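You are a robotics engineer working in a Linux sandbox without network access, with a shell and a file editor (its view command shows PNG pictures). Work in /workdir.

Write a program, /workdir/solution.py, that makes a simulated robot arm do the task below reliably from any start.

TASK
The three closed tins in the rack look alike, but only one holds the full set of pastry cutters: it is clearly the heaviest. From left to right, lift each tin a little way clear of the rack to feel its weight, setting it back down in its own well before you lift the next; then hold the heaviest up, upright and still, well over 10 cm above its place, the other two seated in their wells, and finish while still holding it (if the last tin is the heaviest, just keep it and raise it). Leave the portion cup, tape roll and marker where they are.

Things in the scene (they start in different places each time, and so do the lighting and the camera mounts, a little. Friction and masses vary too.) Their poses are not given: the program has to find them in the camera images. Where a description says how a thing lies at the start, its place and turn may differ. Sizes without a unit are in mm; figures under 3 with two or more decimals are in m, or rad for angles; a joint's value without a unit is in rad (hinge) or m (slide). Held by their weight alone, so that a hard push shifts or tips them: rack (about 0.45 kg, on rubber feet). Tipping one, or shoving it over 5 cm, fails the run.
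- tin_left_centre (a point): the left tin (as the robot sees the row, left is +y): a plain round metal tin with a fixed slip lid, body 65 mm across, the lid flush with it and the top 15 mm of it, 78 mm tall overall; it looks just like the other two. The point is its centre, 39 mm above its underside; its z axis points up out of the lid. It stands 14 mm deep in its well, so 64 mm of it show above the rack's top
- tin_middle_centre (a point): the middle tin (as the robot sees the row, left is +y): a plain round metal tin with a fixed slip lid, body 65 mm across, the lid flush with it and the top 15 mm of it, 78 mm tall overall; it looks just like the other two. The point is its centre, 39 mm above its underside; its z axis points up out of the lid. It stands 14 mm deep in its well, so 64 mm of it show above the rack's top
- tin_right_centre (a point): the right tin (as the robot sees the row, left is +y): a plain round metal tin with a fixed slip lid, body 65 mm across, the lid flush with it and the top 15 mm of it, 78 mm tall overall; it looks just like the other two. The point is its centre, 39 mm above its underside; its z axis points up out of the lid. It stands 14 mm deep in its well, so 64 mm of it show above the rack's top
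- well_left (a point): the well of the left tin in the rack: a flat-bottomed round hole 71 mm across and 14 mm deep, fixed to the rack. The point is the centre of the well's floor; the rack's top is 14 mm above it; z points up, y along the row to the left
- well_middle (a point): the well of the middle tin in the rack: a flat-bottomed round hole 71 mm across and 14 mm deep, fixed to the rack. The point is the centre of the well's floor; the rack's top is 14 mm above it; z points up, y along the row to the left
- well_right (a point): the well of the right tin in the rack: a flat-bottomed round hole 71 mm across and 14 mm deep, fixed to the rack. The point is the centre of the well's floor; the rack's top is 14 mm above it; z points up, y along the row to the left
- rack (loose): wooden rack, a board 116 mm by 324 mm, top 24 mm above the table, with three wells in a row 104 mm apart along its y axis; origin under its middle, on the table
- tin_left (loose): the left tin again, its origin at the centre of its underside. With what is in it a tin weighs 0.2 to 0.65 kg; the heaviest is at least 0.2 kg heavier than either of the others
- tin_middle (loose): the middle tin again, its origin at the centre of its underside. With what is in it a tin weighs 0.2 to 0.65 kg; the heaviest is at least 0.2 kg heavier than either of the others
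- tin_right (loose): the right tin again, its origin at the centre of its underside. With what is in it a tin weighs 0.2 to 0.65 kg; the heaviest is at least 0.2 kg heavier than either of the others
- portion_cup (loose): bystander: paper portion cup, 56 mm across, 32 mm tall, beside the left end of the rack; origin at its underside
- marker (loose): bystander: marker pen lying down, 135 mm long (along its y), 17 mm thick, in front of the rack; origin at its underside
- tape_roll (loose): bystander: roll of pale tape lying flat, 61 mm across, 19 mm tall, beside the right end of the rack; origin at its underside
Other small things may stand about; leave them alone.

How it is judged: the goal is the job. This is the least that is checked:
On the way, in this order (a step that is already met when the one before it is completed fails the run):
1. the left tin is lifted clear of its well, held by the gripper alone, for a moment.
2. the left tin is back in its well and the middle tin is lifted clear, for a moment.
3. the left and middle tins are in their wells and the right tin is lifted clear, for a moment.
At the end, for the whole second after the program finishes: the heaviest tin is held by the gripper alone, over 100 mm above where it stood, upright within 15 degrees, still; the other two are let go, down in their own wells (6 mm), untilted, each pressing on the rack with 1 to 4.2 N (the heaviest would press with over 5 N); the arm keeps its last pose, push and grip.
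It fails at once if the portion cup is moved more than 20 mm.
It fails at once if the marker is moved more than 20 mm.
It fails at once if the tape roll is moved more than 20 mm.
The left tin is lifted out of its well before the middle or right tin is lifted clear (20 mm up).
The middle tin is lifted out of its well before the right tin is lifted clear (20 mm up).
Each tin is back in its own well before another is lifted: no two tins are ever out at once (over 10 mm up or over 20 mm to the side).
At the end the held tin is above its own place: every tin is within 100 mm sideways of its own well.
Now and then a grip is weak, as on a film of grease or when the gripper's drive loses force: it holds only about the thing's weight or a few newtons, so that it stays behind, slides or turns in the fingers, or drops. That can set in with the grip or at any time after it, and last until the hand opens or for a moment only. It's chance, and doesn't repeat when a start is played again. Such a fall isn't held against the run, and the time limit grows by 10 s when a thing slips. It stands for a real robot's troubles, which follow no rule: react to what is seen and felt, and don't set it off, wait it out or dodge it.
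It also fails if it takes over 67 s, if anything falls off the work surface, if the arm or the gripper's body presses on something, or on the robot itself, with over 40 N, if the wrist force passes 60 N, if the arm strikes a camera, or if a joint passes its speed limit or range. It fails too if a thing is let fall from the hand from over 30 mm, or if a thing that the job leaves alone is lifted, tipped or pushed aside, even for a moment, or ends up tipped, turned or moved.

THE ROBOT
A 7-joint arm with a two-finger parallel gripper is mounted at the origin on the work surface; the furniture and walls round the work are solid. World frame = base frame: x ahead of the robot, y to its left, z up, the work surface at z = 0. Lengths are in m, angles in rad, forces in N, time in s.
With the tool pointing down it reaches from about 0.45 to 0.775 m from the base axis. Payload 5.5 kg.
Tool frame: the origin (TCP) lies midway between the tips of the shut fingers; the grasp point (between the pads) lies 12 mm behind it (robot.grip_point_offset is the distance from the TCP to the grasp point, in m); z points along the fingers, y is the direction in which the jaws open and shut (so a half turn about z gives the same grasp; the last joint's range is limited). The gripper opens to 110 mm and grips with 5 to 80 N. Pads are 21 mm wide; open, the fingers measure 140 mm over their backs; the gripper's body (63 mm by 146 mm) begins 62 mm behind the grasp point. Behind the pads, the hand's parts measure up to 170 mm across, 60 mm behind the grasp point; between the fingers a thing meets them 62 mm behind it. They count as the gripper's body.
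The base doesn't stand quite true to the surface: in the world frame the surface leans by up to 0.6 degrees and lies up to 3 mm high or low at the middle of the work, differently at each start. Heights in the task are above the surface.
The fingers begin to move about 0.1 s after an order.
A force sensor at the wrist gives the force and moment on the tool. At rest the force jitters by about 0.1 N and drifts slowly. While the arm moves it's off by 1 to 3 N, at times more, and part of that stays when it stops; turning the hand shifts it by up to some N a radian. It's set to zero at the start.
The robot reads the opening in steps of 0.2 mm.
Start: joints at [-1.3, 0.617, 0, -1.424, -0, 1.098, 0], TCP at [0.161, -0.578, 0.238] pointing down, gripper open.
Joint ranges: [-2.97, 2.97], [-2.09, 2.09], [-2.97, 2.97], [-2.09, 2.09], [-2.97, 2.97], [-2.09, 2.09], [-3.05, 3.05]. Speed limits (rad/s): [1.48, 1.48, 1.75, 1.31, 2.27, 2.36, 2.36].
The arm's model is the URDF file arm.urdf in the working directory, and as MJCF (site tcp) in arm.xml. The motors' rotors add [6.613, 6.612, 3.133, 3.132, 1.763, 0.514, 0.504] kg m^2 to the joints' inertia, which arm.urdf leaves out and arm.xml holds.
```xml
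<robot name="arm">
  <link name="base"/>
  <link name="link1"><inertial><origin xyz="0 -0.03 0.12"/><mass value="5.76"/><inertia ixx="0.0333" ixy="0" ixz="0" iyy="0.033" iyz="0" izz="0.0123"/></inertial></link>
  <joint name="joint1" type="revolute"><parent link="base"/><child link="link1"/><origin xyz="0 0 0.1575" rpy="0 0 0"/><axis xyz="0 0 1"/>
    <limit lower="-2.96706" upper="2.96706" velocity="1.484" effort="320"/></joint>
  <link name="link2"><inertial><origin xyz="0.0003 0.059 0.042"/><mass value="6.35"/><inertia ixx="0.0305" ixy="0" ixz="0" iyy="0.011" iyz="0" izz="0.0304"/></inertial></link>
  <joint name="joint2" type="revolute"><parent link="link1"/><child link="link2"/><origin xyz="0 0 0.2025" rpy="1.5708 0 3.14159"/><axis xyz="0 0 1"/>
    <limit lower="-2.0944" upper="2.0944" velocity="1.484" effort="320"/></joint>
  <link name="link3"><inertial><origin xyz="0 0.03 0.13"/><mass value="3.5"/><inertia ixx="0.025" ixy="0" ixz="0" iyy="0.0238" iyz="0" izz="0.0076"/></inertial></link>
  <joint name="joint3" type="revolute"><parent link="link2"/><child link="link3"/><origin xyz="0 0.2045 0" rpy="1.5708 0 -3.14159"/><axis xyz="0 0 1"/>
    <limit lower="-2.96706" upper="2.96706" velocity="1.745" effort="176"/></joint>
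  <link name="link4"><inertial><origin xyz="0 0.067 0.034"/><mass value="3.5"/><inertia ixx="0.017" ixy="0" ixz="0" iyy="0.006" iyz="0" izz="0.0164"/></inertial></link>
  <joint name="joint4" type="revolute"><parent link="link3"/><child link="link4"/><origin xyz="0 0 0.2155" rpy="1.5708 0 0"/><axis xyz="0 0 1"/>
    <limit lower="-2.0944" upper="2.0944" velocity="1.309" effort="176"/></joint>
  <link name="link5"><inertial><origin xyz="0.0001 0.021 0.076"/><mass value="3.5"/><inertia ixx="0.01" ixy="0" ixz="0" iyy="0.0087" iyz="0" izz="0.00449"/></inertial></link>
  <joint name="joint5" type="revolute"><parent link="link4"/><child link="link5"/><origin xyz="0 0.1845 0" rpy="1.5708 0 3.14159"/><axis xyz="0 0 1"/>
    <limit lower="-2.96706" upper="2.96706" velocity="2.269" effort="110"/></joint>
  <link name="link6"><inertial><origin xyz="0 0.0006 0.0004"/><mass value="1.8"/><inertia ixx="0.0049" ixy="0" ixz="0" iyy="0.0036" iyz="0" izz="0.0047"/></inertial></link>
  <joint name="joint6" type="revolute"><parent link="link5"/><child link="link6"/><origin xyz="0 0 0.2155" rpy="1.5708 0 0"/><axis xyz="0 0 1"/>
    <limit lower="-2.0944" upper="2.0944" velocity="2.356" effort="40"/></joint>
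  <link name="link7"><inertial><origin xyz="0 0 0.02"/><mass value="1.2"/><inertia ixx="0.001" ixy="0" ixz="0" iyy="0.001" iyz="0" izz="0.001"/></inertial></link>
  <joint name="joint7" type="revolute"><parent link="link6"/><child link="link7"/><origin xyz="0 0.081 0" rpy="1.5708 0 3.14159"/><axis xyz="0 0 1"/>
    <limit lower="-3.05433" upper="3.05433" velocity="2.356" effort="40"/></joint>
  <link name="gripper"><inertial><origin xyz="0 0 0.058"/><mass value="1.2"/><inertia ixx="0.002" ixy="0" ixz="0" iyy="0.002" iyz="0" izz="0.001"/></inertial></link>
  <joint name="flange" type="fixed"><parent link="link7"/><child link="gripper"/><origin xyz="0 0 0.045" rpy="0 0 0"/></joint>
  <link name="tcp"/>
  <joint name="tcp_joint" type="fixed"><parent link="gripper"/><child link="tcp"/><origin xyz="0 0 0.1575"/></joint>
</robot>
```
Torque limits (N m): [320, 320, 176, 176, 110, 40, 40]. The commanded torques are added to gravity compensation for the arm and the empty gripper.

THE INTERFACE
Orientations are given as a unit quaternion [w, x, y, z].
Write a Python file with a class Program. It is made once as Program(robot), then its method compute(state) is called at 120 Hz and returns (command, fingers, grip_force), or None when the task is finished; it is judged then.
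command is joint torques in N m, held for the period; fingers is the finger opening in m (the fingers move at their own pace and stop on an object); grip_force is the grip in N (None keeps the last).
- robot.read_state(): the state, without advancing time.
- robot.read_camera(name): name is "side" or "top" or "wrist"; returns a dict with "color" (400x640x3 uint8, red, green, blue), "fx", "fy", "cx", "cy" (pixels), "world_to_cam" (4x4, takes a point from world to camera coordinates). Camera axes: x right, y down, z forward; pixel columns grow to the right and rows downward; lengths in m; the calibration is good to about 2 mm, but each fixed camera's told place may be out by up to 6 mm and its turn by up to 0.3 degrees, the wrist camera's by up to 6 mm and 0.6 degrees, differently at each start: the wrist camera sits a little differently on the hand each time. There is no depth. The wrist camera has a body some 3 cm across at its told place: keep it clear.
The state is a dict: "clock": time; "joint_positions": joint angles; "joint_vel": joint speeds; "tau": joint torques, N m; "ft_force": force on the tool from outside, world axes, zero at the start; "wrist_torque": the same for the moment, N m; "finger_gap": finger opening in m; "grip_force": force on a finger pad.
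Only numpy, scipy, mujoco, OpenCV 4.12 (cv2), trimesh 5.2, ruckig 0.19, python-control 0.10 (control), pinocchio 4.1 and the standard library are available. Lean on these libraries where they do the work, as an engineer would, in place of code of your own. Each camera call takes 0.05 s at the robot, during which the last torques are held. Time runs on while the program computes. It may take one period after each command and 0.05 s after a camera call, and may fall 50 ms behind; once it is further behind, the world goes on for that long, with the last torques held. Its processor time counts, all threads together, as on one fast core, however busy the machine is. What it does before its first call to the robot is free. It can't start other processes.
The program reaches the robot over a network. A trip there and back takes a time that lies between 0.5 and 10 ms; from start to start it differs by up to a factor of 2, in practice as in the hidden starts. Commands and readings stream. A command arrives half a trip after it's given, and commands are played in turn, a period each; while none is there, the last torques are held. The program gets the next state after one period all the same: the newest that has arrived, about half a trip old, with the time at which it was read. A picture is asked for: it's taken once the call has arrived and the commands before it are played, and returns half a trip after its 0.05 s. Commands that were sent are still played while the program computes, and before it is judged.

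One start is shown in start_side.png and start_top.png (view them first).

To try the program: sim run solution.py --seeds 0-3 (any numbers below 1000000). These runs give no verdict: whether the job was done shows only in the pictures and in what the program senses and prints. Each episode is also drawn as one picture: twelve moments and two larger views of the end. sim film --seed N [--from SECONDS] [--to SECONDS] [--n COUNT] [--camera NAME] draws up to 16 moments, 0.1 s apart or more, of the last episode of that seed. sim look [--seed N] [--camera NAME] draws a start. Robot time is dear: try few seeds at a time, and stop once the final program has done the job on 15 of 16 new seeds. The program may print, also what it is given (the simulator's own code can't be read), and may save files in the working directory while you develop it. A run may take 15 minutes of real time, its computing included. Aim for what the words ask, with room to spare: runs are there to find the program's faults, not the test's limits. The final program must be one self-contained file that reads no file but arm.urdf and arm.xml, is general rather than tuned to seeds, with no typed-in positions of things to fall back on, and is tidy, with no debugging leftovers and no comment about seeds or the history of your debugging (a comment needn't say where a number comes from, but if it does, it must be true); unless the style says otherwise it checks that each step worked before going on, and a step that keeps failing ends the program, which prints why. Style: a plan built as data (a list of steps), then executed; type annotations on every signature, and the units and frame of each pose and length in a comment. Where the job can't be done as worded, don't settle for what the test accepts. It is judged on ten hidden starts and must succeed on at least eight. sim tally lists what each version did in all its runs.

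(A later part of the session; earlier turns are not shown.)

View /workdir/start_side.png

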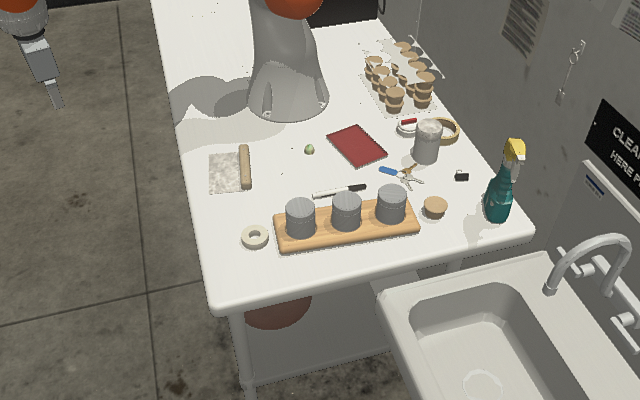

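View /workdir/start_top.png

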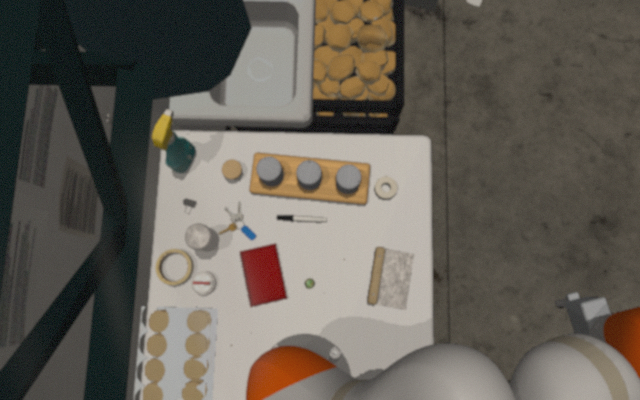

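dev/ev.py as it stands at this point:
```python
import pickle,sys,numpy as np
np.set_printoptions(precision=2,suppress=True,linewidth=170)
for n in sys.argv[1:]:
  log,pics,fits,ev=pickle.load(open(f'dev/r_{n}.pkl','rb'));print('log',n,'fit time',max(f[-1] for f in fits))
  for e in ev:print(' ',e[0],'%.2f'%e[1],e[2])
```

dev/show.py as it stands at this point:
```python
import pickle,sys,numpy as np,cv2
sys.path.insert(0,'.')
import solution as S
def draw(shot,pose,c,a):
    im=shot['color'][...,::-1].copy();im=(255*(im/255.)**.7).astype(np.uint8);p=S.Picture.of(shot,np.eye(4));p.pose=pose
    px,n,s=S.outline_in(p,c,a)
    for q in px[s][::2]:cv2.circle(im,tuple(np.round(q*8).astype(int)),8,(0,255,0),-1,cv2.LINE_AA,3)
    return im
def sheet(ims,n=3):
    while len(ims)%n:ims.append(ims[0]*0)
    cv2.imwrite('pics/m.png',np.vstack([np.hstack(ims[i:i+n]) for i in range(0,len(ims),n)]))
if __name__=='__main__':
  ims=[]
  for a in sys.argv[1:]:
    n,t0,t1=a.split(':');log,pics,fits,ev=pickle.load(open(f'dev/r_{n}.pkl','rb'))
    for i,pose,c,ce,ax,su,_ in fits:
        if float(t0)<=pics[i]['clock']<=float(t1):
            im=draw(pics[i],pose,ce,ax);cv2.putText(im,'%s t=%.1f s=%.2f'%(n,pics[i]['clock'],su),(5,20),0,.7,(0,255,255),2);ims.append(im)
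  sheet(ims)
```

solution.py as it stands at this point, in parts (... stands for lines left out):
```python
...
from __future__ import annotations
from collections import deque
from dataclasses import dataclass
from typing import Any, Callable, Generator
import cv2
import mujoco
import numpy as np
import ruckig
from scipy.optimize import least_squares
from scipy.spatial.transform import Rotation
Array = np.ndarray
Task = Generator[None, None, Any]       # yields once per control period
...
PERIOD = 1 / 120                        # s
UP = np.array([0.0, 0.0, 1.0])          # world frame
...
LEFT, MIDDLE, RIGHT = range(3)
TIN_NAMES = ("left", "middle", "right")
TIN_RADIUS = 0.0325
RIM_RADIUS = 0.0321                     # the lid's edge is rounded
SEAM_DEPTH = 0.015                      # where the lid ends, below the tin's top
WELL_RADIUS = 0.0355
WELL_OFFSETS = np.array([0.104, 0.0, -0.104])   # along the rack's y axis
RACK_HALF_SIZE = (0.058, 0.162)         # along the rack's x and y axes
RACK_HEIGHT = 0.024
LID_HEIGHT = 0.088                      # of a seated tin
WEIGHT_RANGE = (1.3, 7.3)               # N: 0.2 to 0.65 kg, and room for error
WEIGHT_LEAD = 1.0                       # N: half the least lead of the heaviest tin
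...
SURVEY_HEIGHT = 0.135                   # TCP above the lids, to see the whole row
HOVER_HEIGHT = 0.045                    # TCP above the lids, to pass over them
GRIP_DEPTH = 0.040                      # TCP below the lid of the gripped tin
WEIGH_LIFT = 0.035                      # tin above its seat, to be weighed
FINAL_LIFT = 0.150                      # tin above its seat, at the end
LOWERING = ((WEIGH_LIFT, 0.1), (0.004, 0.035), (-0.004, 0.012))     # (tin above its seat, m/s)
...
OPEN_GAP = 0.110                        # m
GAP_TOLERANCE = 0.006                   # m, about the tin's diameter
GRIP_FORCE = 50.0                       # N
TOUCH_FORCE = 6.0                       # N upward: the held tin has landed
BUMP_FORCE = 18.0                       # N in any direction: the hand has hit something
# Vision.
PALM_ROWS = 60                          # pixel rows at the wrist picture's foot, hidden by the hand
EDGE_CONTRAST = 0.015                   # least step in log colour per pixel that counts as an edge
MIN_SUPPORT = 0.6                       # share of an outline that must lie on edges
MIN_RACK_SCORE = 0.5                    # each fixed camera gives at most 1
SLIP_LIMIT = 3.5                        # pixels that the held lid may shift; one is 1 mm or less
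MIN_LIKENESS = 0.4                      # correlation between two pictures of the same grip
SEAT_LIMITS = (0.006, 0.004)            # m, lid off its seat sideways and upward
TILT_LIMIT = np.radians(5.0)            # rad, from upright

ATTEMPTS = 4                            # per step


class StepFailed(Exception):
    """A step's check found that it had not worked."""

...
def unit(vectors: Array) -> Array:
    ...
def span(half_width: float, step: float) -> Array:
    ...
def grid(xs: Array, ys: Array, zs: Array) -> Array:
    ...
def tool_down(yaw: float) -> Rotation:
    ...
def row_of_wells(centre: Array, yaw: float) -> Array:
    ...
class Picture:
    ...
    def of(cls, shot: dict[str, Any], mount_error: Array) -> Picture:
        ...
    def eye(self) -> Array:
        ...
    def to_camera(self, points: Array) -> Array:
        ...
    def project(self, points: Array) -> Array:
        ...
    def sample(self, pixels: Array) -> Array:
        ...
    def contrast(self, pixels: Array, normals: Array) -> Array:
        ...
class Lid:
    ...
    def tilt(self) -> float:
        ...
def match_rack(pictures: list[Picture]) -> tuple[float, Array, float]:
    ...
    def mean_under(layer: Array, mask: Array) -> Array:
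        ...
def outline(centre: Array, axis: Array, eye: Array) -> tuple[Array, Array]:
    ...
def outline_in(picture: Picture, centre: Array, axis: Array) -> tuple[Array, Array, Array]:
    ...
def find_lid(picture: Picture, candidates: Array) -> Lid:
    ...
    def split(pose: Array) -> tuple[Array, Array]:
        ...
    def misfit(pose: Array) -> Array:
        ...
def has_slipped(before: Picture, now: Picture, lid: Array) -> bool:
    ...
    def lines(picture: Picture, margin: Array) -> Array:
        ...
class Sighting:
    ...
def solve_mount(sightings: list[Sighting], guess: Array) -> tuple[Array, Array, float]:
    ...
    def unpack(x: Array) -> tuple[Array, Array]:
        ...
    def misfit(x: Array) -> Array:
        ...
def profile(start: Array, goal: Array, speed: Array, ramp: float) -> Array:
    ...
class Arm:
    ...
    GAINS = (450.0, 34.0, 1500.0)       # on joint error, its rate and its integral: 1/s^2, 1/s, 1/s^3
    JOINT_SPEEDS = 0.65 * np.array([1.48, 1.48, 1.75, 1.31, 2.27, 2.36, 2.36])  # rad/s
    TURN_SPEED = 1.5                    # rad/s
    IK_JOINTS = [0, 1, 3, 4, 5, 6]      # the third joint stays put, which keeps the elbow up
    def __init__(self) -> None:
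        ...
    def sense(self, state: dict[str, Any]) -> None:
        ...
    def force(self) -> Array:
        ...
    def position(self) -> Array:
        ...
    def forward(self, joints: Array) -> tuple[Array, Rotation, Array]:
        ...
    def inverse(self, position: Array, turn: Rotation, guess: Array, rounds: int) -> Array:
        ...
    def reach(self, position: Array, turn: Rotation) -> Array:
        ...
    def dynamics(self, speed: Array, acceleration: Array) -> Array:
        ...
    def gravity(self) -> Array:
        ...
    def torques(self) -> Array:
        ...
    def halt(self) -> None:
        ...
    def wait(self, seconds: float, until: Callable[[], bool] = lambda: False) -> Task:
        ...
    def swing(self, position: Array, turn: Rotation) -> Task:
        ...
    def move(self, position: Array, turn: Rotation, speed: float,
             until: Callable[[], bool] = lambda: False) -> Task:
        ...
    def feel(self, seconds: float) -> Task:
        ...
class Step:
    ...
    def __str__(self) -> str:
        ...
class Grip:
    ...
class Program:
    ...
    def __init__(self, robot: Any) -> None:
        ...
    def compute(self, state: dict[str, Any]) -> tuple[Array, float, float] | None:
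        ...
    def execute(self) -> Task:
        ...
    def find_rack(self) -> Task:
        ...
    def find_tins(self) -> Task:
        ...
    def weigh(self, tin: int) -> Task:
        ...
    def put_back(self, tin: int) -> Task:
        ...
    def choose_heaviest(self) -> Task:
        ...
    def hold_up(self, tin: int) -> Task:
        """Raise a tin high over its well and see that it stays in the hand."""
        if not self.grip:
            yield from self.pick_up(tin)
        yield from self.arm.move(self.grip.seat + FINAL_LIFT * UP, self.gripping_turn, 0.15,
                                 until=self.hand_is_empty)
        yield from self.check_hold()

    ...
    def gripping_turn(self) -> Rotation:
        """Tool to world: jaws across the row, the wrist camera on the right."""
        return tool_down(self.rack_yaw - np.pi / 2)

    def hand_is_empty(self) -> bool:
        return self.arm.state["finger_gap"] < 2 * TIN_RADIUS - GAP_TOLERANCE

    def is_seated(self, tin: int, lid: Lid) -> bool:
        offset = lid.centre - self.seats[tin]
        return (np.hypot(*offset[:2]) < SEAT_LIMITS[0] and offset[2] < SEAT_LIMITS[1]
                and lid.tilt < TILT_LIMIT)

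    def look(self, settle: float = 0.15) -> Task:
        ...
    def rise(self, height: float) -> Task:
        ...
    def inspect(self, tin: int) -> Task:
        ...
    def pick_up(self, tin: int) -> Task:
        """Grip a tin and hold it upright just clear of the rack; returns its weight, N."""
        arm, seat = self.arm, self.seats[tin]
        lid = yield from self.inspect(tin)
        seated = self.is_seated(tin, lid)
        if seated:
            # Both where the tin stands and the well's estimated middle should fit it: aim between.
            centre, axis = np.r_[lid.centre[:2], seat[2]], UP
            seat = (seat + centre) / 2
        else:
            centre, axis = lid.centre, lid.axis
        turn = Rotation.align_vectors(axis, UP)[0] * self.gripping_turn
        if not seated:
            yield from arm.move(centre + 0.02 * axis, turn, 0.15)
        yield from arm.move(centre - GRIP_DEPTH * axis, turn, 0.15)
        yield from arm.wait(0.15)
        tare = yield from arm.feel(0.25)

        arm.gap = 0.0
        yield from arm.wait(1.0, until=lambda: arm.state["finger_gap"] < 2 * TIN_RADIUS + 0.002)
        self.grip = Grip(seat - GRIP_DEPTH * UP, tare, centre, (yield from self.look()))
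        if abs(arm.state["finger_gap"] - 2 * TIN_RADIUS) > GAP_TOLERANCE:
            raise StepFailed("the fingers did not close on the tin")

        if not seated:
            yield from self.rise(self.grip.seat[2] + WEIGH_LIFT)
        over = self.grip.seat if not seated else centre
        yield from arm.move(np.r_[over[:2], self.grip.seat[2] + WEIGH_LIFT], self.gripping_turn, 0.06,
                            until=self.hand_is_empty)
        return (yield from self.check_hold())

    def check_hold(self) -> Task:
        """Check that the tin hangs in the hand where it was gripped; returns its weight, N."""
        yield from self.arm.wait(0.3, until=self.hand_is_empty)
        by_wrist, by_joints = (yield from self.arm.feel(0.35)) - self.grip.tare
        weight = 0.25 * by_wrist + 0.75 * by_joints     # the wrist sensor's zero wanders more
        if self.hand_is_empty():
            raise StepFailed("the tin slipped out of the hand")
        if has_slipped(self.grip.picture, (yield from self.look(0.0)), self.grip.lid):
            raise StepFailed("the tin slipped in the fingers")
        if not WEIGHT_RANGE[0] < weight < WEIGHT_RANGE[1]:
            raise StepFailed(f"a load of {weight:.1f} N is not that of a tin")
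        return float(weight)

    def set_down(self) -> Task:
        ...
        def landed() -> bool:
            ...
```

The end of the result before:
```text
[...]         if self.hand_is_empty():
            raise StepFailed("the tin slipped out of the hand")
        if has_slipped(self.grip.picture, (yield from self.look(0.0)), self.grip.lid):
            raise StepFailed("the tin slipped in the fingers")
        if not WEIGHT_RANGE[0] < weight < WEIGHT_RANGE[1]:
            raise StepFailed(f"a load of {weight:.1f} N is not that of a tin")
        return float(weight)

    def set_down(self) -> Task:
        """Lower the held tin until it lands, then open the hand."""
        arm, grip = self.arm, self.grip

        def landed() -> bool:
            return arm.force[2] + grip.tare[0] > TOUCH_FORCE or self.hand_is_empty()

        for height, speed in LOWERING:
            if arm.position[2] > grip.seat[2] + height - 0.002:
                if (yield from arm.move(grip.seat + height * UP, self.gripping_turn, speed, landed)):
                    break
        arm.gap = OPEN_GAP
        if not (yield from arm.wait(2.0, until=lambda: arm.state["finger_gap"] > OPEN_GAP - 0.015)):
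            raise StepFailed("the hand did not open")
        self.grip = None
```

```bash
cd /workdir; python - <<'E'
exec(open('dev/ed.py').read())
between('''        if not seated:
            yield from self.rise(''','''        return (yield from self.check_hold())''','''        clear = np.r_[arm.position[:2], self.grip.seat[2] + WEIGH_LIFT]
        yield from arm.move(clear, turn, 0.06, until=self.hand_is_empty)
''')
rep('''        if not seated:
            yield from arm.move(centre + 0.02''','''        if not seated:
            yield from arm.move(centre + 0.02''')
rep("Grip a tin and hold it upright just clear","Grip a tin and hold it just clear")
save()
E
python dev/mk.py dev/logged.py && sim run dev/logged.py --seeds 5-10
```

```text
seed 5: ran (45.65 s, 0.55 s of it while the program computed)
  peaks (forces smoothed over 0.04 s; joint_speed as a share of its limit): {'wrist_N': 11.06, 'joint_speed': 0.65}
  printed:
      rack 1.32 [ 0.546 -0.054  0.088] -0.1
      mount 7 [-2.5  3.7 -3. ] fit 0.29 coarse err 2.3 spacing [102.9 105. ]
    the left tin weighs 3.08 N
    weigh (middle tin) failed at 18.7 s: the tin slipped in the fingers
    the middle tin weighs 5.38 N
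    the right tin weighs 3.03 N
    done: holding the heaviest tin
      log 6
seed 6: ran (39.53 s, 1.0 s of it while the program computed)
  peaks (forces smoothed over 0.04 s; joint_speed as a share of its limit): {'wrist_N': 11.97, 'joint_speed': 0.65}
  printed:
      rack 1.21 [ 0.478 -0.07   0.088] -0.05
      mount 7 [-2.1 -2.   3.9] fit 0.24 coarse err 5.6 spacing [105.2 103.1]
    the left tin weighs 5.29 N
    the middle tin weighs 3.05 N
    the right tin weighs 2.22 N
    done: holding the heaviest tin
      log 4
seed 7: ran (30.37 s, 0.71 s of it while the program computed)
  peaks (forces smoothed over 0.04 s; joint_speed as a share of its limit): {'wrist_N': 11.03, 'joint_speed': 0.65}
  printed:
      rack 1.42 [ 0.522 -0.038  0.088] -0.1
      mount 7 [ 1.3 -0.7  0.4] fit 0.26 coarse err 7.9 spacing [104.7 105.5]
    the left tin weighs 3.18 N
    the middle tin weighs 2.72 N
    the right tin weighs 5.72 N
    done: holding the heaviest tin
      log 3
seed 8: ran (39.18 s, 0.92 s of it while the program computed)
  peaks (forces smoothed over 0.04 s; joint_speed as a share of its limit): {'wrist_N': 10.86, 'joint_speed': 0.65}
  printed:
      rack 1.19 [0.514 0.034 0.088] 0.16
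      mount 7 [ 0.9 -2.2 -1.4] fit 0.15 coarse err 4.5 spacing [104.  105.7]
    the left tin weighs 5.64 N
    the middle tin weighs 2.52 N
    the right tin weighs 2.81 N
    done: holding the heaviest tin
      log 5
seed 9: ran (38.17 s, 0.07 s of it while the program computed)
  peaks (forces smoothed over 0.04 s; joint_speed as a share of its limit): {'wrist_N': 9.73, 'joint_speed': 0.65}
  printed:
      rack 1.37 [ 0.562 -0.038  0.088] 0.16
      mount 7 [-2.4 -0.8 -0.9] fit 0.23 coarse err 7.2 spacing [104.9 104.2]
    the left tin weighs 5.92 N
    the middle tin weighs 2.93 N
    the right tin weighs 2.62 N
    done: holding the heaviest tin
      log 7
seed 10: ran (44.95 s, 0.1 s of it while the program computed)
  peaks (forces smoothed over 0.04 s; joint_speed as a share of its limit): {'wrist_N': 10.66, 'joint_speed': 0.65}
  printed:
      rack 1.1 [ 0.514 -0.07   0.088] -0.16
      mount 7 [ 3.4 -1.6 -3.3] fit 0.31 coarse err 5.1 spacing [102.8 105.4]
    weigh (left tin) failed at 10.3 s: the tin slipped in the fingers
    the left tin weighs 2.43 N
    the middle tin weighs 2.81 N
    weigh (right tin) failed at 34.0 s: the tin slipped in the fingers
    the right tin weighs 5.55 N
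    done: holding the heaviest tin
      log 8
seed 5 drawn, picture: /workdir/pics/film_12_5.png
seed 6 drawn, picture: /workdir/pics/film_12_6.png
seed 7 drawn, picture: /workdir/pics/film_12_7.png
seed 8 drawn, picture: /workdir/pics/film_12_8.png
seed 9 drawn, picture: /workdir/pics/film_12_9.png
seed 10 drawn, picture: /workdir/pics/film_12_10.png
6 run
```

```bash
cd /workdir; python dev/ev.py 6 8 4; cat > dev/tr.py <<'E'
import pickle,sys,numpy as np
np.set_printoptions(precision=1,suppress=True,linewidth=170)
for a in sys.argv[1:]:
  n,t0,t1,k=a.split(':');log=pickle.load(open(f'dev/r_{n}.pkl','rb'))[0];print(a)
  for l in [l for l in log if float(t0)<l['clock']<float(t1)][::int(k)]:print('%.2f'%l['clock'],l['p']*1e3,l['ft_force'],'%.1f %.1f'%(l['finger_gap']*1e3,l['grip_force']))
E
python dev/tr.py 6:16.6:21:10 8:8.3:12.6:10 8:32:36.2:10; python - <<'E'
import pickle,sys,numpy as np;sys.path.insert(0,'dev')
from show import *
ims=[]
for n,t0,t1 in((6,16,23),(8,8,14.5),(8,31.5,38)):
  pics=pickle.load(open(f'dev/r_{n}.pkl','rb'))[1]
  ims+=[p['color'][...,::-1] for p in pics if t0<p['clock']<t1][:3]
sheet(ims)
E
```

View /workdir/pics/m.png

View /workdir/pics/film_12_5.png

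```text
log 6 fit time 0.06983342700000006
  seat 7.25 [ 0.09 -0.49  1.01  0.64  0.9 ]
  feel 8.62 [-0.15  0.06]
  feel 10.72 [3.35 2.99]
  hand 10.72 [0.   0.   0.94]
  seat 14.18 [ 0.35 -0.32  1.    0.4   0.91]
  seat 15.23 [0.06 0.72 0.15 0.98 0.9 ]
  feel 16.60 [0.18 0.03]
  feel 18.69 [ 0.23 -0.21]
  hand 18.69 [ 2.   -8.    0.39]
  seat 22.83 [ 0.38  0.72 -0.17  0.55  0.9 ]
  feel 24.20 [-0.05  0.03]
  feel 26.29 [5.3  5.43]
  hand 26.29 [0.   0.   0.93]
  seat 29.79 [ 0.43  0.26 -0.01  0.55  0.93]
  seat 30.85 [ 0.17 -0.75  0.35  2.09  0.81]
  feel 32.22 [-0.01  0.02]
  feel 34.31 [3.18 3.01]
  hand 34.31 [0.  0.  0.9]
  seat 37.83 [ 0.24  0.2  -0.15  1.09  0.79]
  seat 38.88 [ 0.42  0.32 -0.07  0.48  0.91]
  feel 40.25 [-0.25  0.04]
  feel 42.35 [5.69 5.42]
  hand 42.35 [1.   0.   0.91]
  feel 44.22 [5.4  5.41]
  hand 44.22 [1.   0.   0.91]
log 8 fit time 0.043965603000000186
  seat 6.85 [-0.14 -0.8   1.45  0.6   0.75]
  feel 8.22 [ 0.01 -0.01]
  feel 10.31 [2.82 2.35]
  hand 10.31 [ 0.   -4.    0.68]
  seat 14.46 [-0.   -0.89  1.42  0.72  0.76]
  feel 15.82 [ 0.2  -0.03]
  feel 17.92 [2.74 2.37]
  hand 17.92 [0.   0.   0.85]
  seat 21.43 [-0.32 -0.69  1.86  0.96  0.78]
  seat 22.49 [-0.97 -0.37  2.12  2.98  0.85]
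  feel 23.86 [-0.07 -0.04]
  feel 25.95 [3.15 2.63]
  hand 25.95 [0.   0.   0.81]
  seat 29.46 [0.12 2.15 0.38 1.83 0.89]
  seat 30.52 [-1.17 -0.84  2.1   3.04  0.82]
  feel 31.88 [ 0.15 -0.01]
  feel 33.98 [5.61 5.45]
  hand 33.98 [ 1.   -6.    0.59]
  seat 38.15 [-0.96 -1.52  2.03  2.25  0.84]
  feel 39.52 [-0.25 -0.04]
  feel 41.61 [5.6  5.42]
  hand 41.61 [0.   0.   0.78]
  feel 43.50 [5.54 5.31]
  hand 43.50 [0.   0.   0.79]
log 4 fit time 0.085190718
  seat 7.24 [0.1  0.69 0.09 1.43 0.86]
  feel 8.61 [-0.18 -0.03]
  feel 10.71 [5.22 5.22]
  hand 10.71 [0.   0.   0.93]
  seat 14.19 [0.11 0.37 0.02 1.44 0.85]
  seat 15.26 [-0.09 -0.43  0.08  1.45  0.93]
  feel 16.62 [-0.49 -0.04]
  feel 18.72 [2.98 2.88]
  hand 18.72 [0.   0.   0.91]
  seat 22.17 [-0.06 -0.16 -0.01  1.52  0.91]
  seat 23.23 [-0.54  1.43 -0.41  1.28  0.9 ]
  feel 24.59 [-0.22 -0.05]
  feel 26.69 [2.21 2.1 ]
  hand 26.69 [1.   1.   0.83]
  seat 30.82 [ 0.12  0.96 -0.37  1.31  0.93]
  seat 32.29 [0.1  0.26 0.15 1.21 0.94]
  feel 33.67 [-0.19 -0.05]
  feel 35.76 [5.47 5.24]
  hand 35.76 [0.   0.   0.92]
  feel 37.63 [5.58 5.12]
  hand 37.63 [0.   0.   0.91]
6:16.6:21:10
16.61 [544.5 -51.7  47. ] [ 0.7 -0.6 -0.2] 110.0 0.0
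16.69 [544.5 -51.7  47. ] [ 0.9 -0.2 -0.2] 110.0 0.0
16.77 [544.5 -51.7  47. ] [ 0.6 -0.2 -0.2] 92.9 0.0
16.86 [544.4 -51.7  47. ] [-1.8 -0.1  1.5] 64.4 50.1
16.94 [544.4 -51.7  47. ] [0.  0.1 0.5] 64.4 50.0
17.07 [544.4 -51.7  47. ] [ 1.3 -0.2 -1.5] 62.7 12.1
17.16 [544.4 -51.7  47.2] [ 1.6 -0.4 -3.7] 62.8 4.3
17.24 [544.4 -51.7  48.7] [ 1.3 -0.2 -2.6] 63.4 4.3
17.32 [544.5 -51.7  52.1] [-0.3 -0.4  0.3] 64.4 4.0
17.41 [544.4 -51.7  56.6] [0.4 0.5 0. ] 64.6 4.0
17.49 [544.4 -51.7  61.5] [ 0.  -0.1  0. ] 64.8 4.0
17.57 [544.5 -51.7  66.5] [-0.3 -0.8 -0.1] 64.8 4.0
17.66 [544.5 -51.7  71.5] [-0.3 -0.8 -0.9] 64.8 4.0
17.74 [544.4 -51.7  76.2] [ 1.2 -0.2 -1.5] 64.8 4.0
17.82 [544.4 -51.7  79.7] [-0.2 -0.3 -0.5] 64.6 4.0
17.91 [544.4 -51.7  81.5] [ 0.9 -0.7 -0.3] 64.4 4.0
17.99 [544.4 -51.7  82. ] [ 1.2 -0.1 -0.8] 64.4 4.0
18.07 [544.4 -51.7  82.1] [ 1.2 -0.3 -0.8] 64.4 4.0
18.16 [544.4 -51.7  82.1] [ 0.8 -0.3 -0.8] 64.4 4.0
18.24 [544.4 -51.7  82.1] [ 0.9 -0.2 -0.5] 64.4 4.0
18.32 [544.5 -51.7  82.1] [ 1.  -0.3 -0.7] 64.4 4.0
18.41 [544.4 -51.7  82.1] [ 1.  -0.2 -0.3] 64.4 4.0
18.49 [544.5 -51.7  82.1] [ 1.  -0.2 -0.4] 64.4 4.0
18.57 [544.5 -51.7  82.1] [ 1.  -0.1 -0. ] 64.4 4.0
18.66 [544.4 -51.7  82.1] [ 0.9 -0.3 -0.1] 64.4 4.0
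18.80 [544.4 -51.7  82.1] [ 0.9 -0.1 -0. ] 64.4 4.0
18.88 [544.4 -51.7  82. ] [0.9 0.  0.1] 64.4 4.0
18.97 [544.4 -52.   82. ] [ 0.8  0.2 -0.2] 64.4 4.0
19.05 [544.4 -52.   82. ] [ 0.7  0.1 -0.1] 64.4 4.0
19.13 [544.4 -52.1  81.8] [ 0.6 -0.   0.4] 64.4 4.0
19.22 [544.4 -52.1  81. ] [ 0.8 -0.2  0.9] 64.6 4.0
19.30 [544.4 -52.1  79.1] [ 1.  -0.3  0.7] 64.6 4.0
19.38 [544.4 -52.1  76.5] [ 1.  -0.3  0.7] 64.8 4.0
19.47 [544.4 -52.1  73.6] [0.6 0.1 0.5] 64.8 4.0
19.55 [544.4 -52.1  70.7] [ 1.3 -0.3  0.6] 64.8 4.0
19.63 [544.4 -52.1  67.8] [ 0.9  0.9 -0.1] 64.8 4.0
19.72 [544.4 -52.1  64.8] [0.6 0.6 0.3] 64.8 4.0
19.80 [544.4 -52.1  61.9] [1.4 0.5 0.7] 64.8 4.0
19.88 [544.4 -52.1  59. ] [ 0.7  0.  -0. ] 64.8 4.0
19.97 [544.4 -52.1  56.1] [ 0.5 -0.3  0.1] 64.6 4.0
20.05 [544.4 -52.1  53.5] [-0.1 -0.3  0.2] 64.6 4.0
20.13 [544.4 -52.1  51.8] [ 0.3 -0.3  0. ] 64.4 4.0
20.22 [544.4 -52.1  51.2] [0.4 0.1 0.3] 64.2 4.0
20.30 [544.4 -52.1  51. ] [0.2 0.  0.6] 64.2 4.0
20.38 [544.4 -52.1  51. ] [ 0.3 -0.1  0.5] 64.2 4.0
20.47 [544.4 -52.1  50.8] [0.2 0.1 0.7] 64.2 4.0
20.55 [544.4 -52.1  50.3] [0.2 0.  0.7] 64.2 4.0
20.63 [544.4 -52.1  49.6] [ 0.3 -0.1  0.3] 63.9 4.0
20.72 [544.4 -52.1  48.6] [ 0.2 -1.  -0.4] 63.5 3.9
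20.80 [544.4 -52.1  47.6] [-0.3 -0.5  0.3] 63.0 4.0
20.88 [544.4 -52.1  46.5] [ 0.5 -1.1 -0.4] 62.7 3.9
20.97 [544.4 -52.1  45.6] [ 0.1 -0.4  1. ] 62.7 4.0
8:8.3:12.6:10
8.31 [532.5  27.2  47.3] [0.3 0.1 0.3] 110.0 0.0
8.39 [532.5  27.2  47.3] [-0.   0.2  0.1] 92.9 0.0
8.47 [532.6  27.1  47.3] [ 1.5 -0.1  0.6] 64.6 50.1
8.56 [532.6  27.1  47.3] [ 0.4  0.1 -0.3] 64.6 50.0
8.69 [532.6  27.1  47.3] [ 0.6 -0.1 -0.2] 64.6 50.0
8.78 [532.4  27.1  47.5] [-0.1  0.1 -3.2] 64.6 50.0
8.86 [532.3  27.1  48.9] [-0.4  0.4 -3.6] 64.6 50.0
8.94 [532.3  27.1  52.2] [-1.   0.2 -3.1] 64.6 50.0
9.03 [532.4  27.1  56.8] [-0.1  0.3 -2.1] 64.6 50.0
9.11 [532.5  27.2  61.7] [ 0.4  0.1 -2.3] 64.6 50.0
9.19 [532.5  27.2  66.7] [ 0.1  0.4 -3. ] 64.6 50.0
9.28 [532.5  27.1  71.7] [-0.4  0.  -3.3] 64.6 50.0
9.36 [532.5  27.2  76.4] [-0.1 -0.2 -2.4] 64.6 50.0
9.44 [532.6  27.1  80. ] [-0.3 -0.4 -1.8] 64.6 50.0
9.53 [532.6  27.1  81.8] [-0.1  0.4 -2.3] 64.6 50.0
9.61 [532.6  27.2  82.3] [ 1.7  0.2 -6.4] 62.7 26.8
9.69 [532.5  27.1  82.3] [-0.3  0.3 -3. ] 62.7 17.6
9.78 [532.6  27.1  82.4] [-0.2  0.3 -2.9] 62.7 17.4
9.86 [532.6  27.2  82.4] [-0.2  0.5 -2.9] 62.7 17.4
9.94 [532.6  27.2  82.3] [-0.3  0.4 -2.8] 62.7 17.4
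10.03 [532.6  27.2  82.3] [-0.3  0.3 -3. ] 62.7 17.4
10.11 [532.6  27.2  82.3] [-0.3  0.2 -2.9] 62.7 17.4
10.19 [532.6  27.1  82.3] [-0.2  0.3 -2.7] 62.7 17.4
10.28 [532.6  27.2  82.3] [-0.2  0.4 -2.7] 62.7 17.4
10.41 [532.6  27.1  82.3] [-0.1  0.5 -2.9] 62.7 17.4
10.49 [532.6  27.1  82.3] [-0.   0.2 -2.7] 62.7 17.4
10.57 [532.6  27.5  82.3] [-0.1  0.5 -2.9] 62.7 17.4
10.66 [532.6  27.5  82.3] [-0.1  0.3 -2.5] 62.7 17.4
10.74 [532.6  27.6  82.1] [-0.2  0.5 -2.3] 62.7 17.4
10.82 [532.6  27.5  81.3] [-0.4 -0.3 -1.9] 62.7 17.4
10.91 [532.6  27.6  79.4] [-0.4  0.6 -2.1] 62.7 17.4
10.99 [532.6  27.5  76.7] [ 0.2  0.6 -2.4] 62.7 17.4
11.07 [532.6  27.5  73.9] [-0.9  0.2 -2.7] 62.7 17.4
11.16 [532.6  27.6  71. ] [ 0.   0.2 -2.3] 62.7 17.4
11.24 [532.6  27.5  68.1] [ 0.2  0.1 -2.5] 62.7 17.4
11.32 [532.6  27.6  65.1] [-0.5 -0.  -2.2] 62.7 17.4
11.41 [532.6  27.6  62.2] [-0.2  0.5 -2.2] 62.7 17.4
11.49 [532.6  27.5  59.3] [ 0.5  0.2 -2.3] 62.7 17.4
11.57 [532.6  27.6  56.4] [ 0.2  0.4 -2.2] 62.7 17.4
11.66 [532.6  27.6  53.9] [-0.   0.5 -2.9] 62.7 17.4
11.74 [532.6  27.6  52.2] [ 0.1  0.4 -2.9] 62.7 17.4
11.82 [532.6  27.6  51.5] [-0.2  0.5 -2.9] 62.7 17.4
11.91 [532.6  27.5  51.3] [-0.2  0.3 -2.4] 62.7 17.4
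11.99 [532.6  27.6  51.3] [ 0.   0.1 -2.5] 62.7 17.4
12.07 [532.6  27.6  51.1] [ 0.   0.7 -2.5] 62.7 17.4
12.16 [532.6  27.6  50.7] [ 0.4  0.2 -2.1] 62.7 17.4
12.24 [532.6  27.6  49.9] [ 0.  -0.2 -2.2] 62.7 17.4
12.32 [532.7  27.6  49. ] [0.  0.  0.9] 62.7 17.4
12.41 [532.7  27.6  48.1] [-0.1 -0.1  2.4] 62.7 17.4
12.49 [532.7  27.6  47.2] [-0.3 -0.3  2. ] 62.7 17.4
12.57 [532.7  27.6  46.1] [-0.5  0.1  1.8] 62.7 17.4
8:32:36.2:10
32.01 [ 495.9 -177.8   47.3] [ 0.1  0.1 -0.2] 107.0 0.0
32.09 [ 495.9 -177.8   47.3] [ 0.2  0.1 -0.1] 81.0 0.0
32.17 [ 496.  -177.8   47.3] [ 0.7 -0.4 -0.3] 64.4 50.0
32.26 [ 496.  -177.9   47.3] [ 0.7 -0.3 -0.6] 64.4 50.0
32.39 [ 496.  -177.8   47.4] [ 1.  -0.2 -2.9] 64.4 50.0
32.48 [ 495.6 -177.7   47.8] [-0.4  0.2 -6.5] 64.4 50.0
32.56 [ 495.4 -177.6   49.8] [-0.4 -0.5 -6.2] 64.4 50.0
32.64 [ 495.5 -177.7   53.7] [-0.5  0.7 -6. ] 64.4 50.0
32.73 [ 495.7 -177.7   58.6] [-0.1  0.6 -5.7] 64.4 50.0
32.81 [ 495.8 -177.7   63.6] [ 0.1 -0.3 -6.1] 64.4 50.0
32.89 [ 495.9 -177.8   68.7] [ 0.7  0.3 -5.2] 64.4 50.0
32.98 [ 495.9 -177.8   73.7] [ 0.3 -0.9 -5.4] 64.4 50.0
33.06 [ 495.9 -177.8   78. ] [-0.4 -0.  -5.5] 64.4 50.0
33.14 [ 496.  -177.8   80.9] [-1.   0.4 -4.6] 64.4 50.0
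33.23 [ 496.  -177.8   82. ] [-0.7  0.1 -5.5] 64.4 50.0
33.31 [ 496.  -177.8   82.3] [-0.5  0.1 -5.6] 64.4 50.0
33.39 [ 496.  -177.8   82.4] [-0.7  0.1 -5.4] 64.4 50.0
33.48 [ 496.  -177.8   82.4] [-0.8  0.1 -5.6] 64.4 50.0
33.56 [ 496.  -177.9   82.3] [-0.6  0.1 -5.8] 64.4 50.0
33.64 [ 496.  -177.8   82.3] [-0.5  0.  -5.7] 64.4 50.0
33.73 [ 496.  -177.8   82.3] [-0.5  0.3 -5.8] 64.4 50.0
33.81 [ 496.  -177.9   82.4] [-1.4  0.1 -1.3] 63.7 49.1
33.89 [ 496.  -177.8   82.3] [-0.4  0.  -5.4] 63.0 9.6
33.98 [ 496.  -177.8   82.3] [-0.5  0.1 -5.6] 63.0 8.8
34.12 [ 496.  -177.8   82.4] [-0.3 -0.  -5.2] 63.0 8.7
34.20 [ 496.1 -177.7   82.3] [-0.9 -0.3 -5.2] 63.0 8.7
34.28 [ 496.5 -177.4   82.3] [ 0.   0.1 -5.1] 63.0 8.7
34.37 [ 496.5 -177.4   82.3] [-0.4 -0.3 -5.2] 63.0 8.7
34.45 [ 496.5 -177.4   82. ] [-0.1 -0.4 -4.8] 63.0 8.7
34.53 [ 496.5 -177.4   80.8] [ 0.2 -0.7 -5. ] 63.0 8.7
34.62 [ 496.4 -177.4   78.6] [ 0.   0.6 -5. ] 63.0 8.7
34.70 [ 496.5 -177.4   75.9] [ 0.2  0.1 -6.2] 63.0 8.7
34.78 [ 496.5 -177.4   73. ] [ 0.3 -0.1 -5.2] 63.0 8.7
34.87 [ 496.5 -177.4   70.1] [ 0.1 -0.8 -5.7] 63.0 8.7
34.95 [ 496.5 -177.4   67.2] [-0.7  0.9 -5.2] 63.0 8.7
35.03 [ 496.5 -177.4   64.2] [-0.7  0.1 -5.5] 63.0 8.7
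35.12 [ 496.5 -177.4   61.3] [-0.9 -0.8 -5.7] 63.0 8.7
35.20 [ 496.5 -177.4   58.4] [-0.7 -0.7 -4.6] 63.0 8.7
35.28 [ 496.5 -177.4   55.6] [-0.3 -0.  -5.8] 63.0 8.7
35.37 [ 496.5 -177.4   53.2] [-0.1  0.7 -5.5] 63.0 8.7
35.45 [ 496.5 -177.4   51.9] [-0.4 -0.1 -5.8] 63.0 8.7
35.53 [ 496.5 -177.4   51.4] [-0.5  0.3 -5.5] 63.0 8.7
35.62 [ 496.5 -177.4   51.3] [-0.2 -0.  -5.3] 63.0 8.7
35.70 [ 496.5 -177.4   51.3] [-0.1  0.1 -5.1] 63.0 8.7
35.78 [ 496.6 -177.5   51.1] [ 0.2 -0.4 -3.7] 63.0 8.6
35.87 [ 496.6 -177.5   50.6] [ 0.3 -0.5 -0.8] 63.0 8.5
35.95 [ 496.8 -177.5   49.9] [ 0.2 -0.2  1.3] 63.0 8.7
36.03 [ 496.6 -177.4   48.9] [-0.3 -0.  -0.3] 62.7 8.7
36.12 [ 496.7 -177.4   47.9] [ 0.6 -0.3  1.5] 62.8 8.7
```

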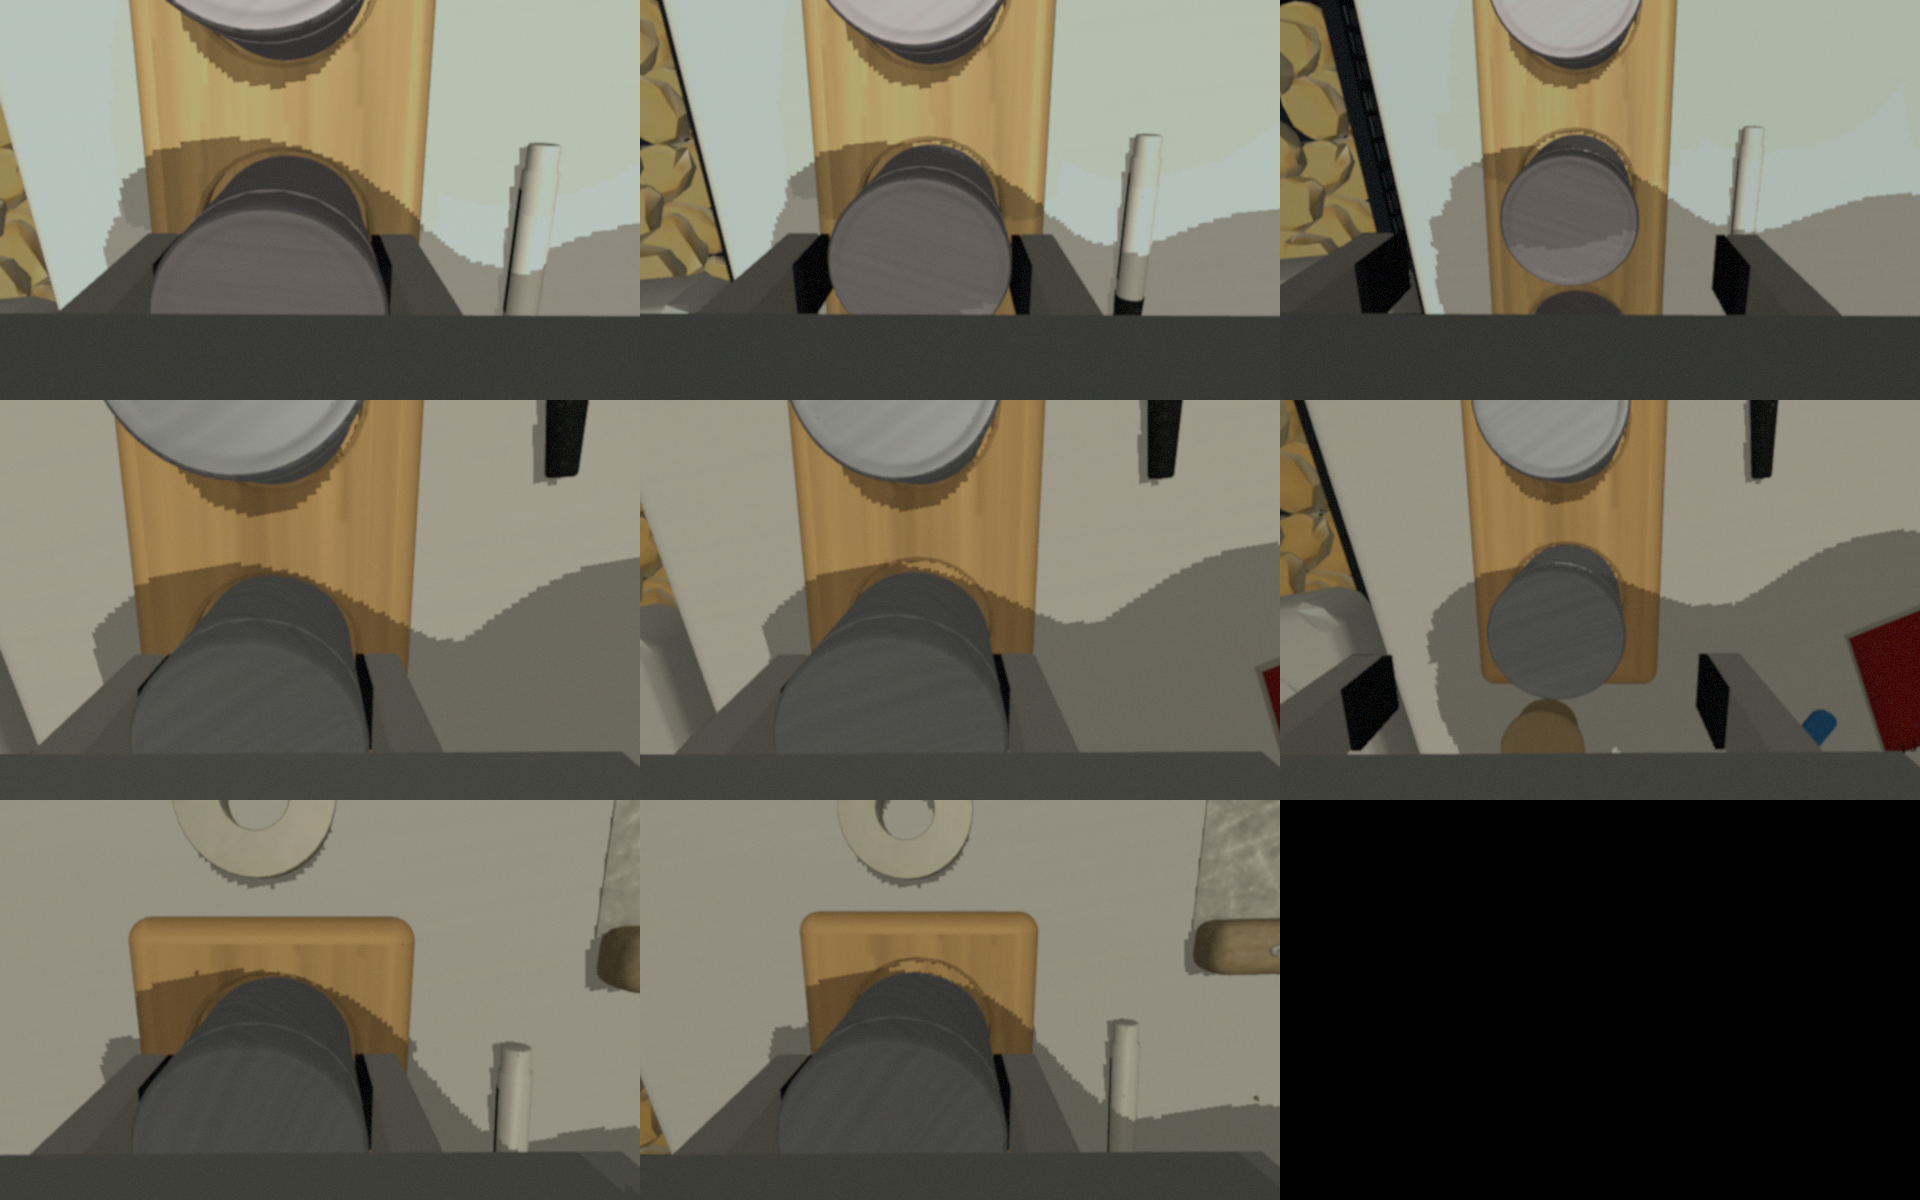

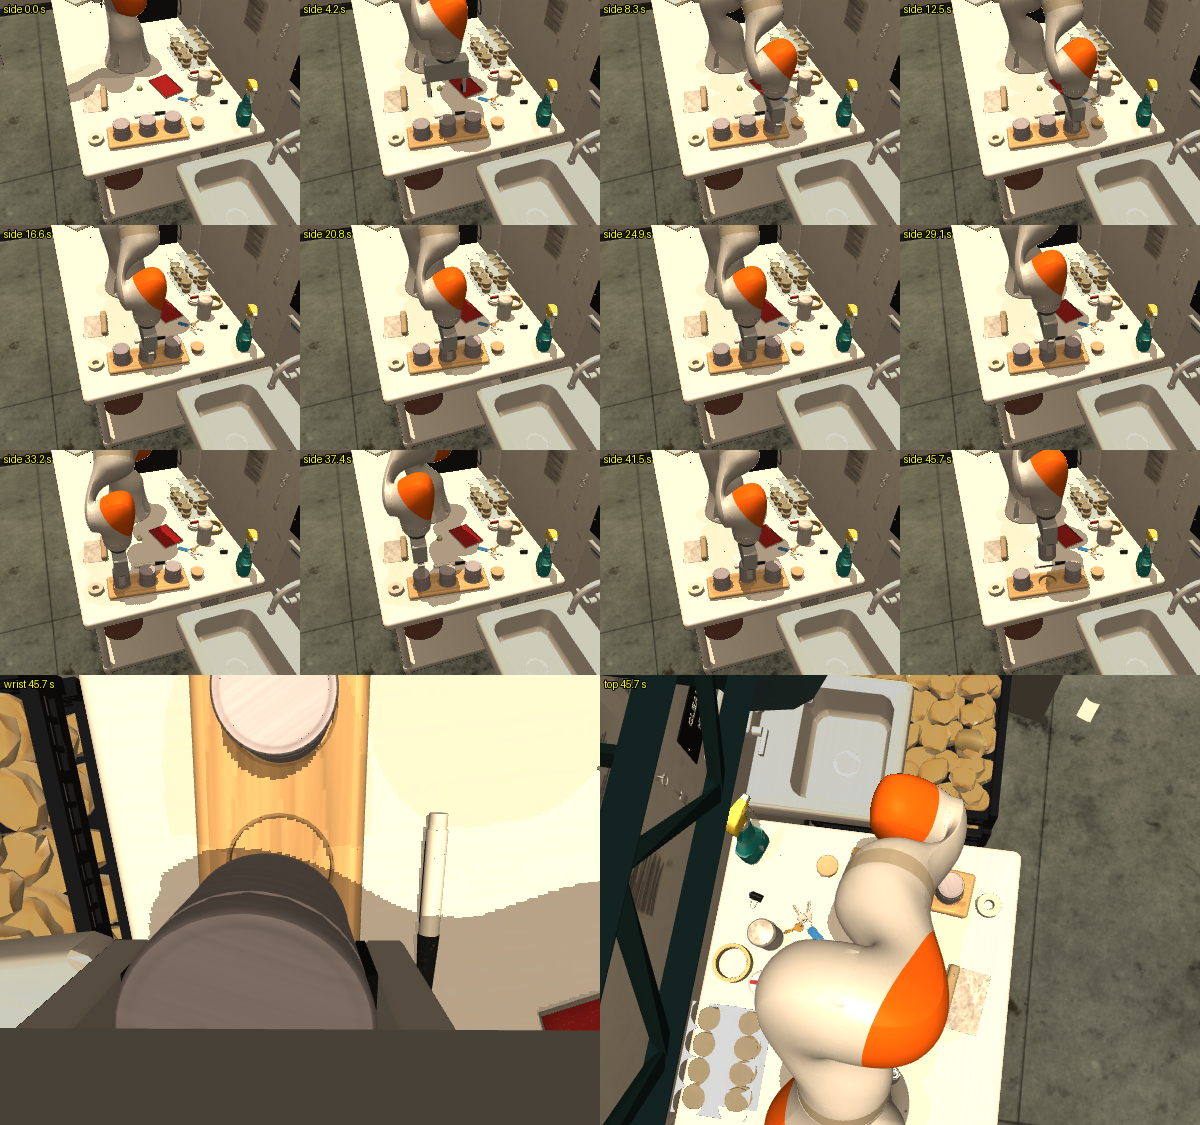

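```bash
cd /workdir; python - <<'E'
exec(open('dev/ed.py').read())
rep('''SEAT_LIMITS = (0.006, 0.004)            # m, lid off its seat sideways and upward
TILT_LIMIT = np.radians(5.0)            # rad, from upright
''','''SEAT_LIMITS = (0.008, 0.006)            # m, lid off its seat sideways and in height
TILT_LIMIT = np.radians(6.5)            # rad; a tin with one side on the well's rim leans 12 degrees
''')
rep("offset[2] < SEAT_LIMITS[1]","abs(offset[2]) < SEAT_LIMITS[1]")
rep('''            # Both where the tin stands and the well's estimated middle should fit it: aim between.
            centre, axis = np.r_[lid.centre[:2], seat[2]], UP
            seat = (seat + centre) / 2
''','''            # It goes back where it stands, but up to 1 mm nearer the well's estimated middle.
            centre, axis = np.r_[lid.centre[:2], seat[2]], UP
            seat = centre + np.clip((seat - centre) / 2, -0.001, 0.001)
''')
rep('''        yield from self.arm.move(self.grip.seat + FINAL_LIFT * UP, self.gripping_turn, 0.15,
                                 until=self.hand_is_empty)
        yield from self.check_hold()
''','''        top = self.grip.seat + FINAL_LIFT * UP
        if (yield from self.arm.move(top, self.gripping_turn, 0.15, until=self.grip_is_weak)):
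            raise StepFailed("the grip weakened on the way up")
        yield from self.check_hold(lost=self.grip_is_weak)
''')
rep('''    def is_seated(''','''    def grip_is_weak(self) -> bool:
        return self.hand_is_empty() or self.arm.state["grip_force"] < 0.6 * GRIP_FORCE

    def is_seated(''')
rep("return (yield from self.check_hold())","return (yield from self.check_hold(lost=self.hand_is_empty))")
between('    def check_hold','        if not WEIGHT_RANGE','''    def check_hold(self, lost: Callable[[], bool]) -> Task:
        """Check that the tin hangs in the hand where it was gripped; returns its weight, N."""
        if (yield from self.arm.wait(0.3, until=lost)):
            raise StepFailed("the grip gave way")
        by_wrist, by_joints = (yield from self.arm.feel(0.35)) - self.grip.tare
        weight = 0.25 * by_wrist + 0.75 * by_joints     # the wrist sensor's zero wanders more
        picture = yield from self.look(0.0)
        yield
        if lost():
            raise StepFailed("the grip gave way")
        if has_slipped(self.grip.picture, picture, self.grip.lid):
            raise StepFailed("the tin slipped in the fingers")
''')
save()
E
cat > dev/inj.py <<'E'
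_S={'rim':0,'drop':0}
_sd=_P.set_down
def _sd2(s):
    if _S['rim']==0 and s.weights[0]>0:
        _S['rim']=1;a=np.random.default_rng().uniform(0,6.28);print('  INJECT rim',round(a,1))
        s.grip.seat=s.grip.seat+.007*np.array([np.cos(a),np.sin(a),0])
    yield from _sd(s)
_P.set_down=_sd2
def _inject(s,st,o):
    if _S['drop']==0 and s.grip and s.arm.position[2]>s.grip.seat[2]+.14:
        _S['drop']=1;print('  INJECT drop',round(st['clock'],1));_S['t']=st['clock']
    if _S['drop']==1:
        if o[1]>.1:_S['drop']=2
        else:return o[0],.0655,5.
    return o
E
python dev/mk.py dev/faults.py dev/inj.py && sim run dev/faults.py --seeds 11-14
```

```text
seed 11: ran (16.34 s, 0.65 s of it while the program computed)
  peaks (forces smoothed over 0.04 s; joint_speed as a share of its limit): {'wrist_N': 15.89, 'joint_speed': 0.65}
  printed:
      rack 0.94 [ 0.514 -0.082  0.088] -0.21
      mount 7 [-1.7 -4.8 -5.8] fit 0.26 coarse err 12.3 spacing [104.5 105.2]
    the left tin weighs 2.72 N
      INJECT rim 5.5
    put back (left tin) failed at 13.9 s: no tin is seen standing at the well
    put back (left tin) failed at 14.2 s: no tin is seen standing at the well
    put back (left tin) failed at 14.6 s: no tin is seen standing at the well
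    put back (left tin) failed at 14.9 s: no tin is seen standing at the well
    giving up: put back (left tin) failed 4 times
      log 10
seed 12: ran (36.68 s, 0.34 s of it while the program computed)
  peaks (forces smoothed over 0.04 s; joint_speed as a share of its limit): {'wrist_N': 17.31, 'joint_speed': 0.65}
  printed:
      rack 1.35 [0.562 0.01  0.088] 0.21
      mount 7 [-0.5  0.2  3.3] fit 0.18 coarse err 1.0 spacing [103.7 105.1]
    weigh (left tin) failed at 10.7 s: the tin slipped in the fingers
    the left tin weighs 2.24 N
      INJECT rim 1.5
    put back (left tin) failed at 21.0 s: no tin is seen standing at the well
    put back (left tin) failed at 25.3 s: the tin slipped in the fingers
    put back (left tin) failed at 34.6 s: the tin is not down in its well
    put back (left tin) failed at 35.2 s: no tin is seen standing at the well
    giving up: put back (left tin) failed 4 times
      log 12
seed 13: ran (16.51 s, 0.62 s of it while the program computed)
  peaks (forces smoothed over 0.04 s; joint_speed as a share of its limit): {'wrist_N': 15.33, 'joint_speed': 0.65}
  printed:
      rack 1.4 [ 0.542 -0.07   0.088] -0.1
      mount 7 [-3.1 -1.   1. ] fit 0.3 coarse err 2.9 spacing [103.9 106.1]
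    the left tin weighs 5.25 N
      INJECT rim 1.4
    put back (left tin) failed at 13.7 s: no tin is seen standing at the well
    put back (left tin) failed at 14.3 s: no tin is seen standing at the well
    put back (left tin) failed at 14.7 s: no tin is seen standing at the well
    put back (left tin) failed at 15.0 s: no tin is seen standing at the well
    giving up: put back (left tin) failed 4 times
      log 9
seed 14: ran (16.32 s, 0.68 s of it while the program computed)
  peaks (forces smoothed over 0.04 s; joint_speed as a share of its limit): {'wrist_N': 20.2, 'joint_speed': 0.65}
  printed:
      rack 1.01 [ 0.502 -0.058  0.088] 0.21
      mount 7 [-1.4 -2.8 -0.4] fit 0.12 coarse err 6.5 spacing [104.4 104.3]
    the left tin weighs 6.14 N
      INJECT rim 0.7
    put back (left tin) failed at 13.9 s: no tin is seen standing at the well
    put back (left tin) failed at 14.2 s: no tin is seen standing at the well
    put back (left tin) failed at 14.6 s: no tin is seen standing at the well
    put back (left tin) failed at 14.9 s: no tin is seen standing at the well
    giving up: put back (left tin) failed 4 times
      log 11
seed 11 drawn, picture: /workdir/pics/film_16_11.png
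seed 12 drawn, picture: /workdir/pics/film_16_12.png
seed 13 drawn, picture: /workdir/pics/film_16_13.png
seed 14 drawn, picture: /workdir/pics/film_16_14.png
4 run
```

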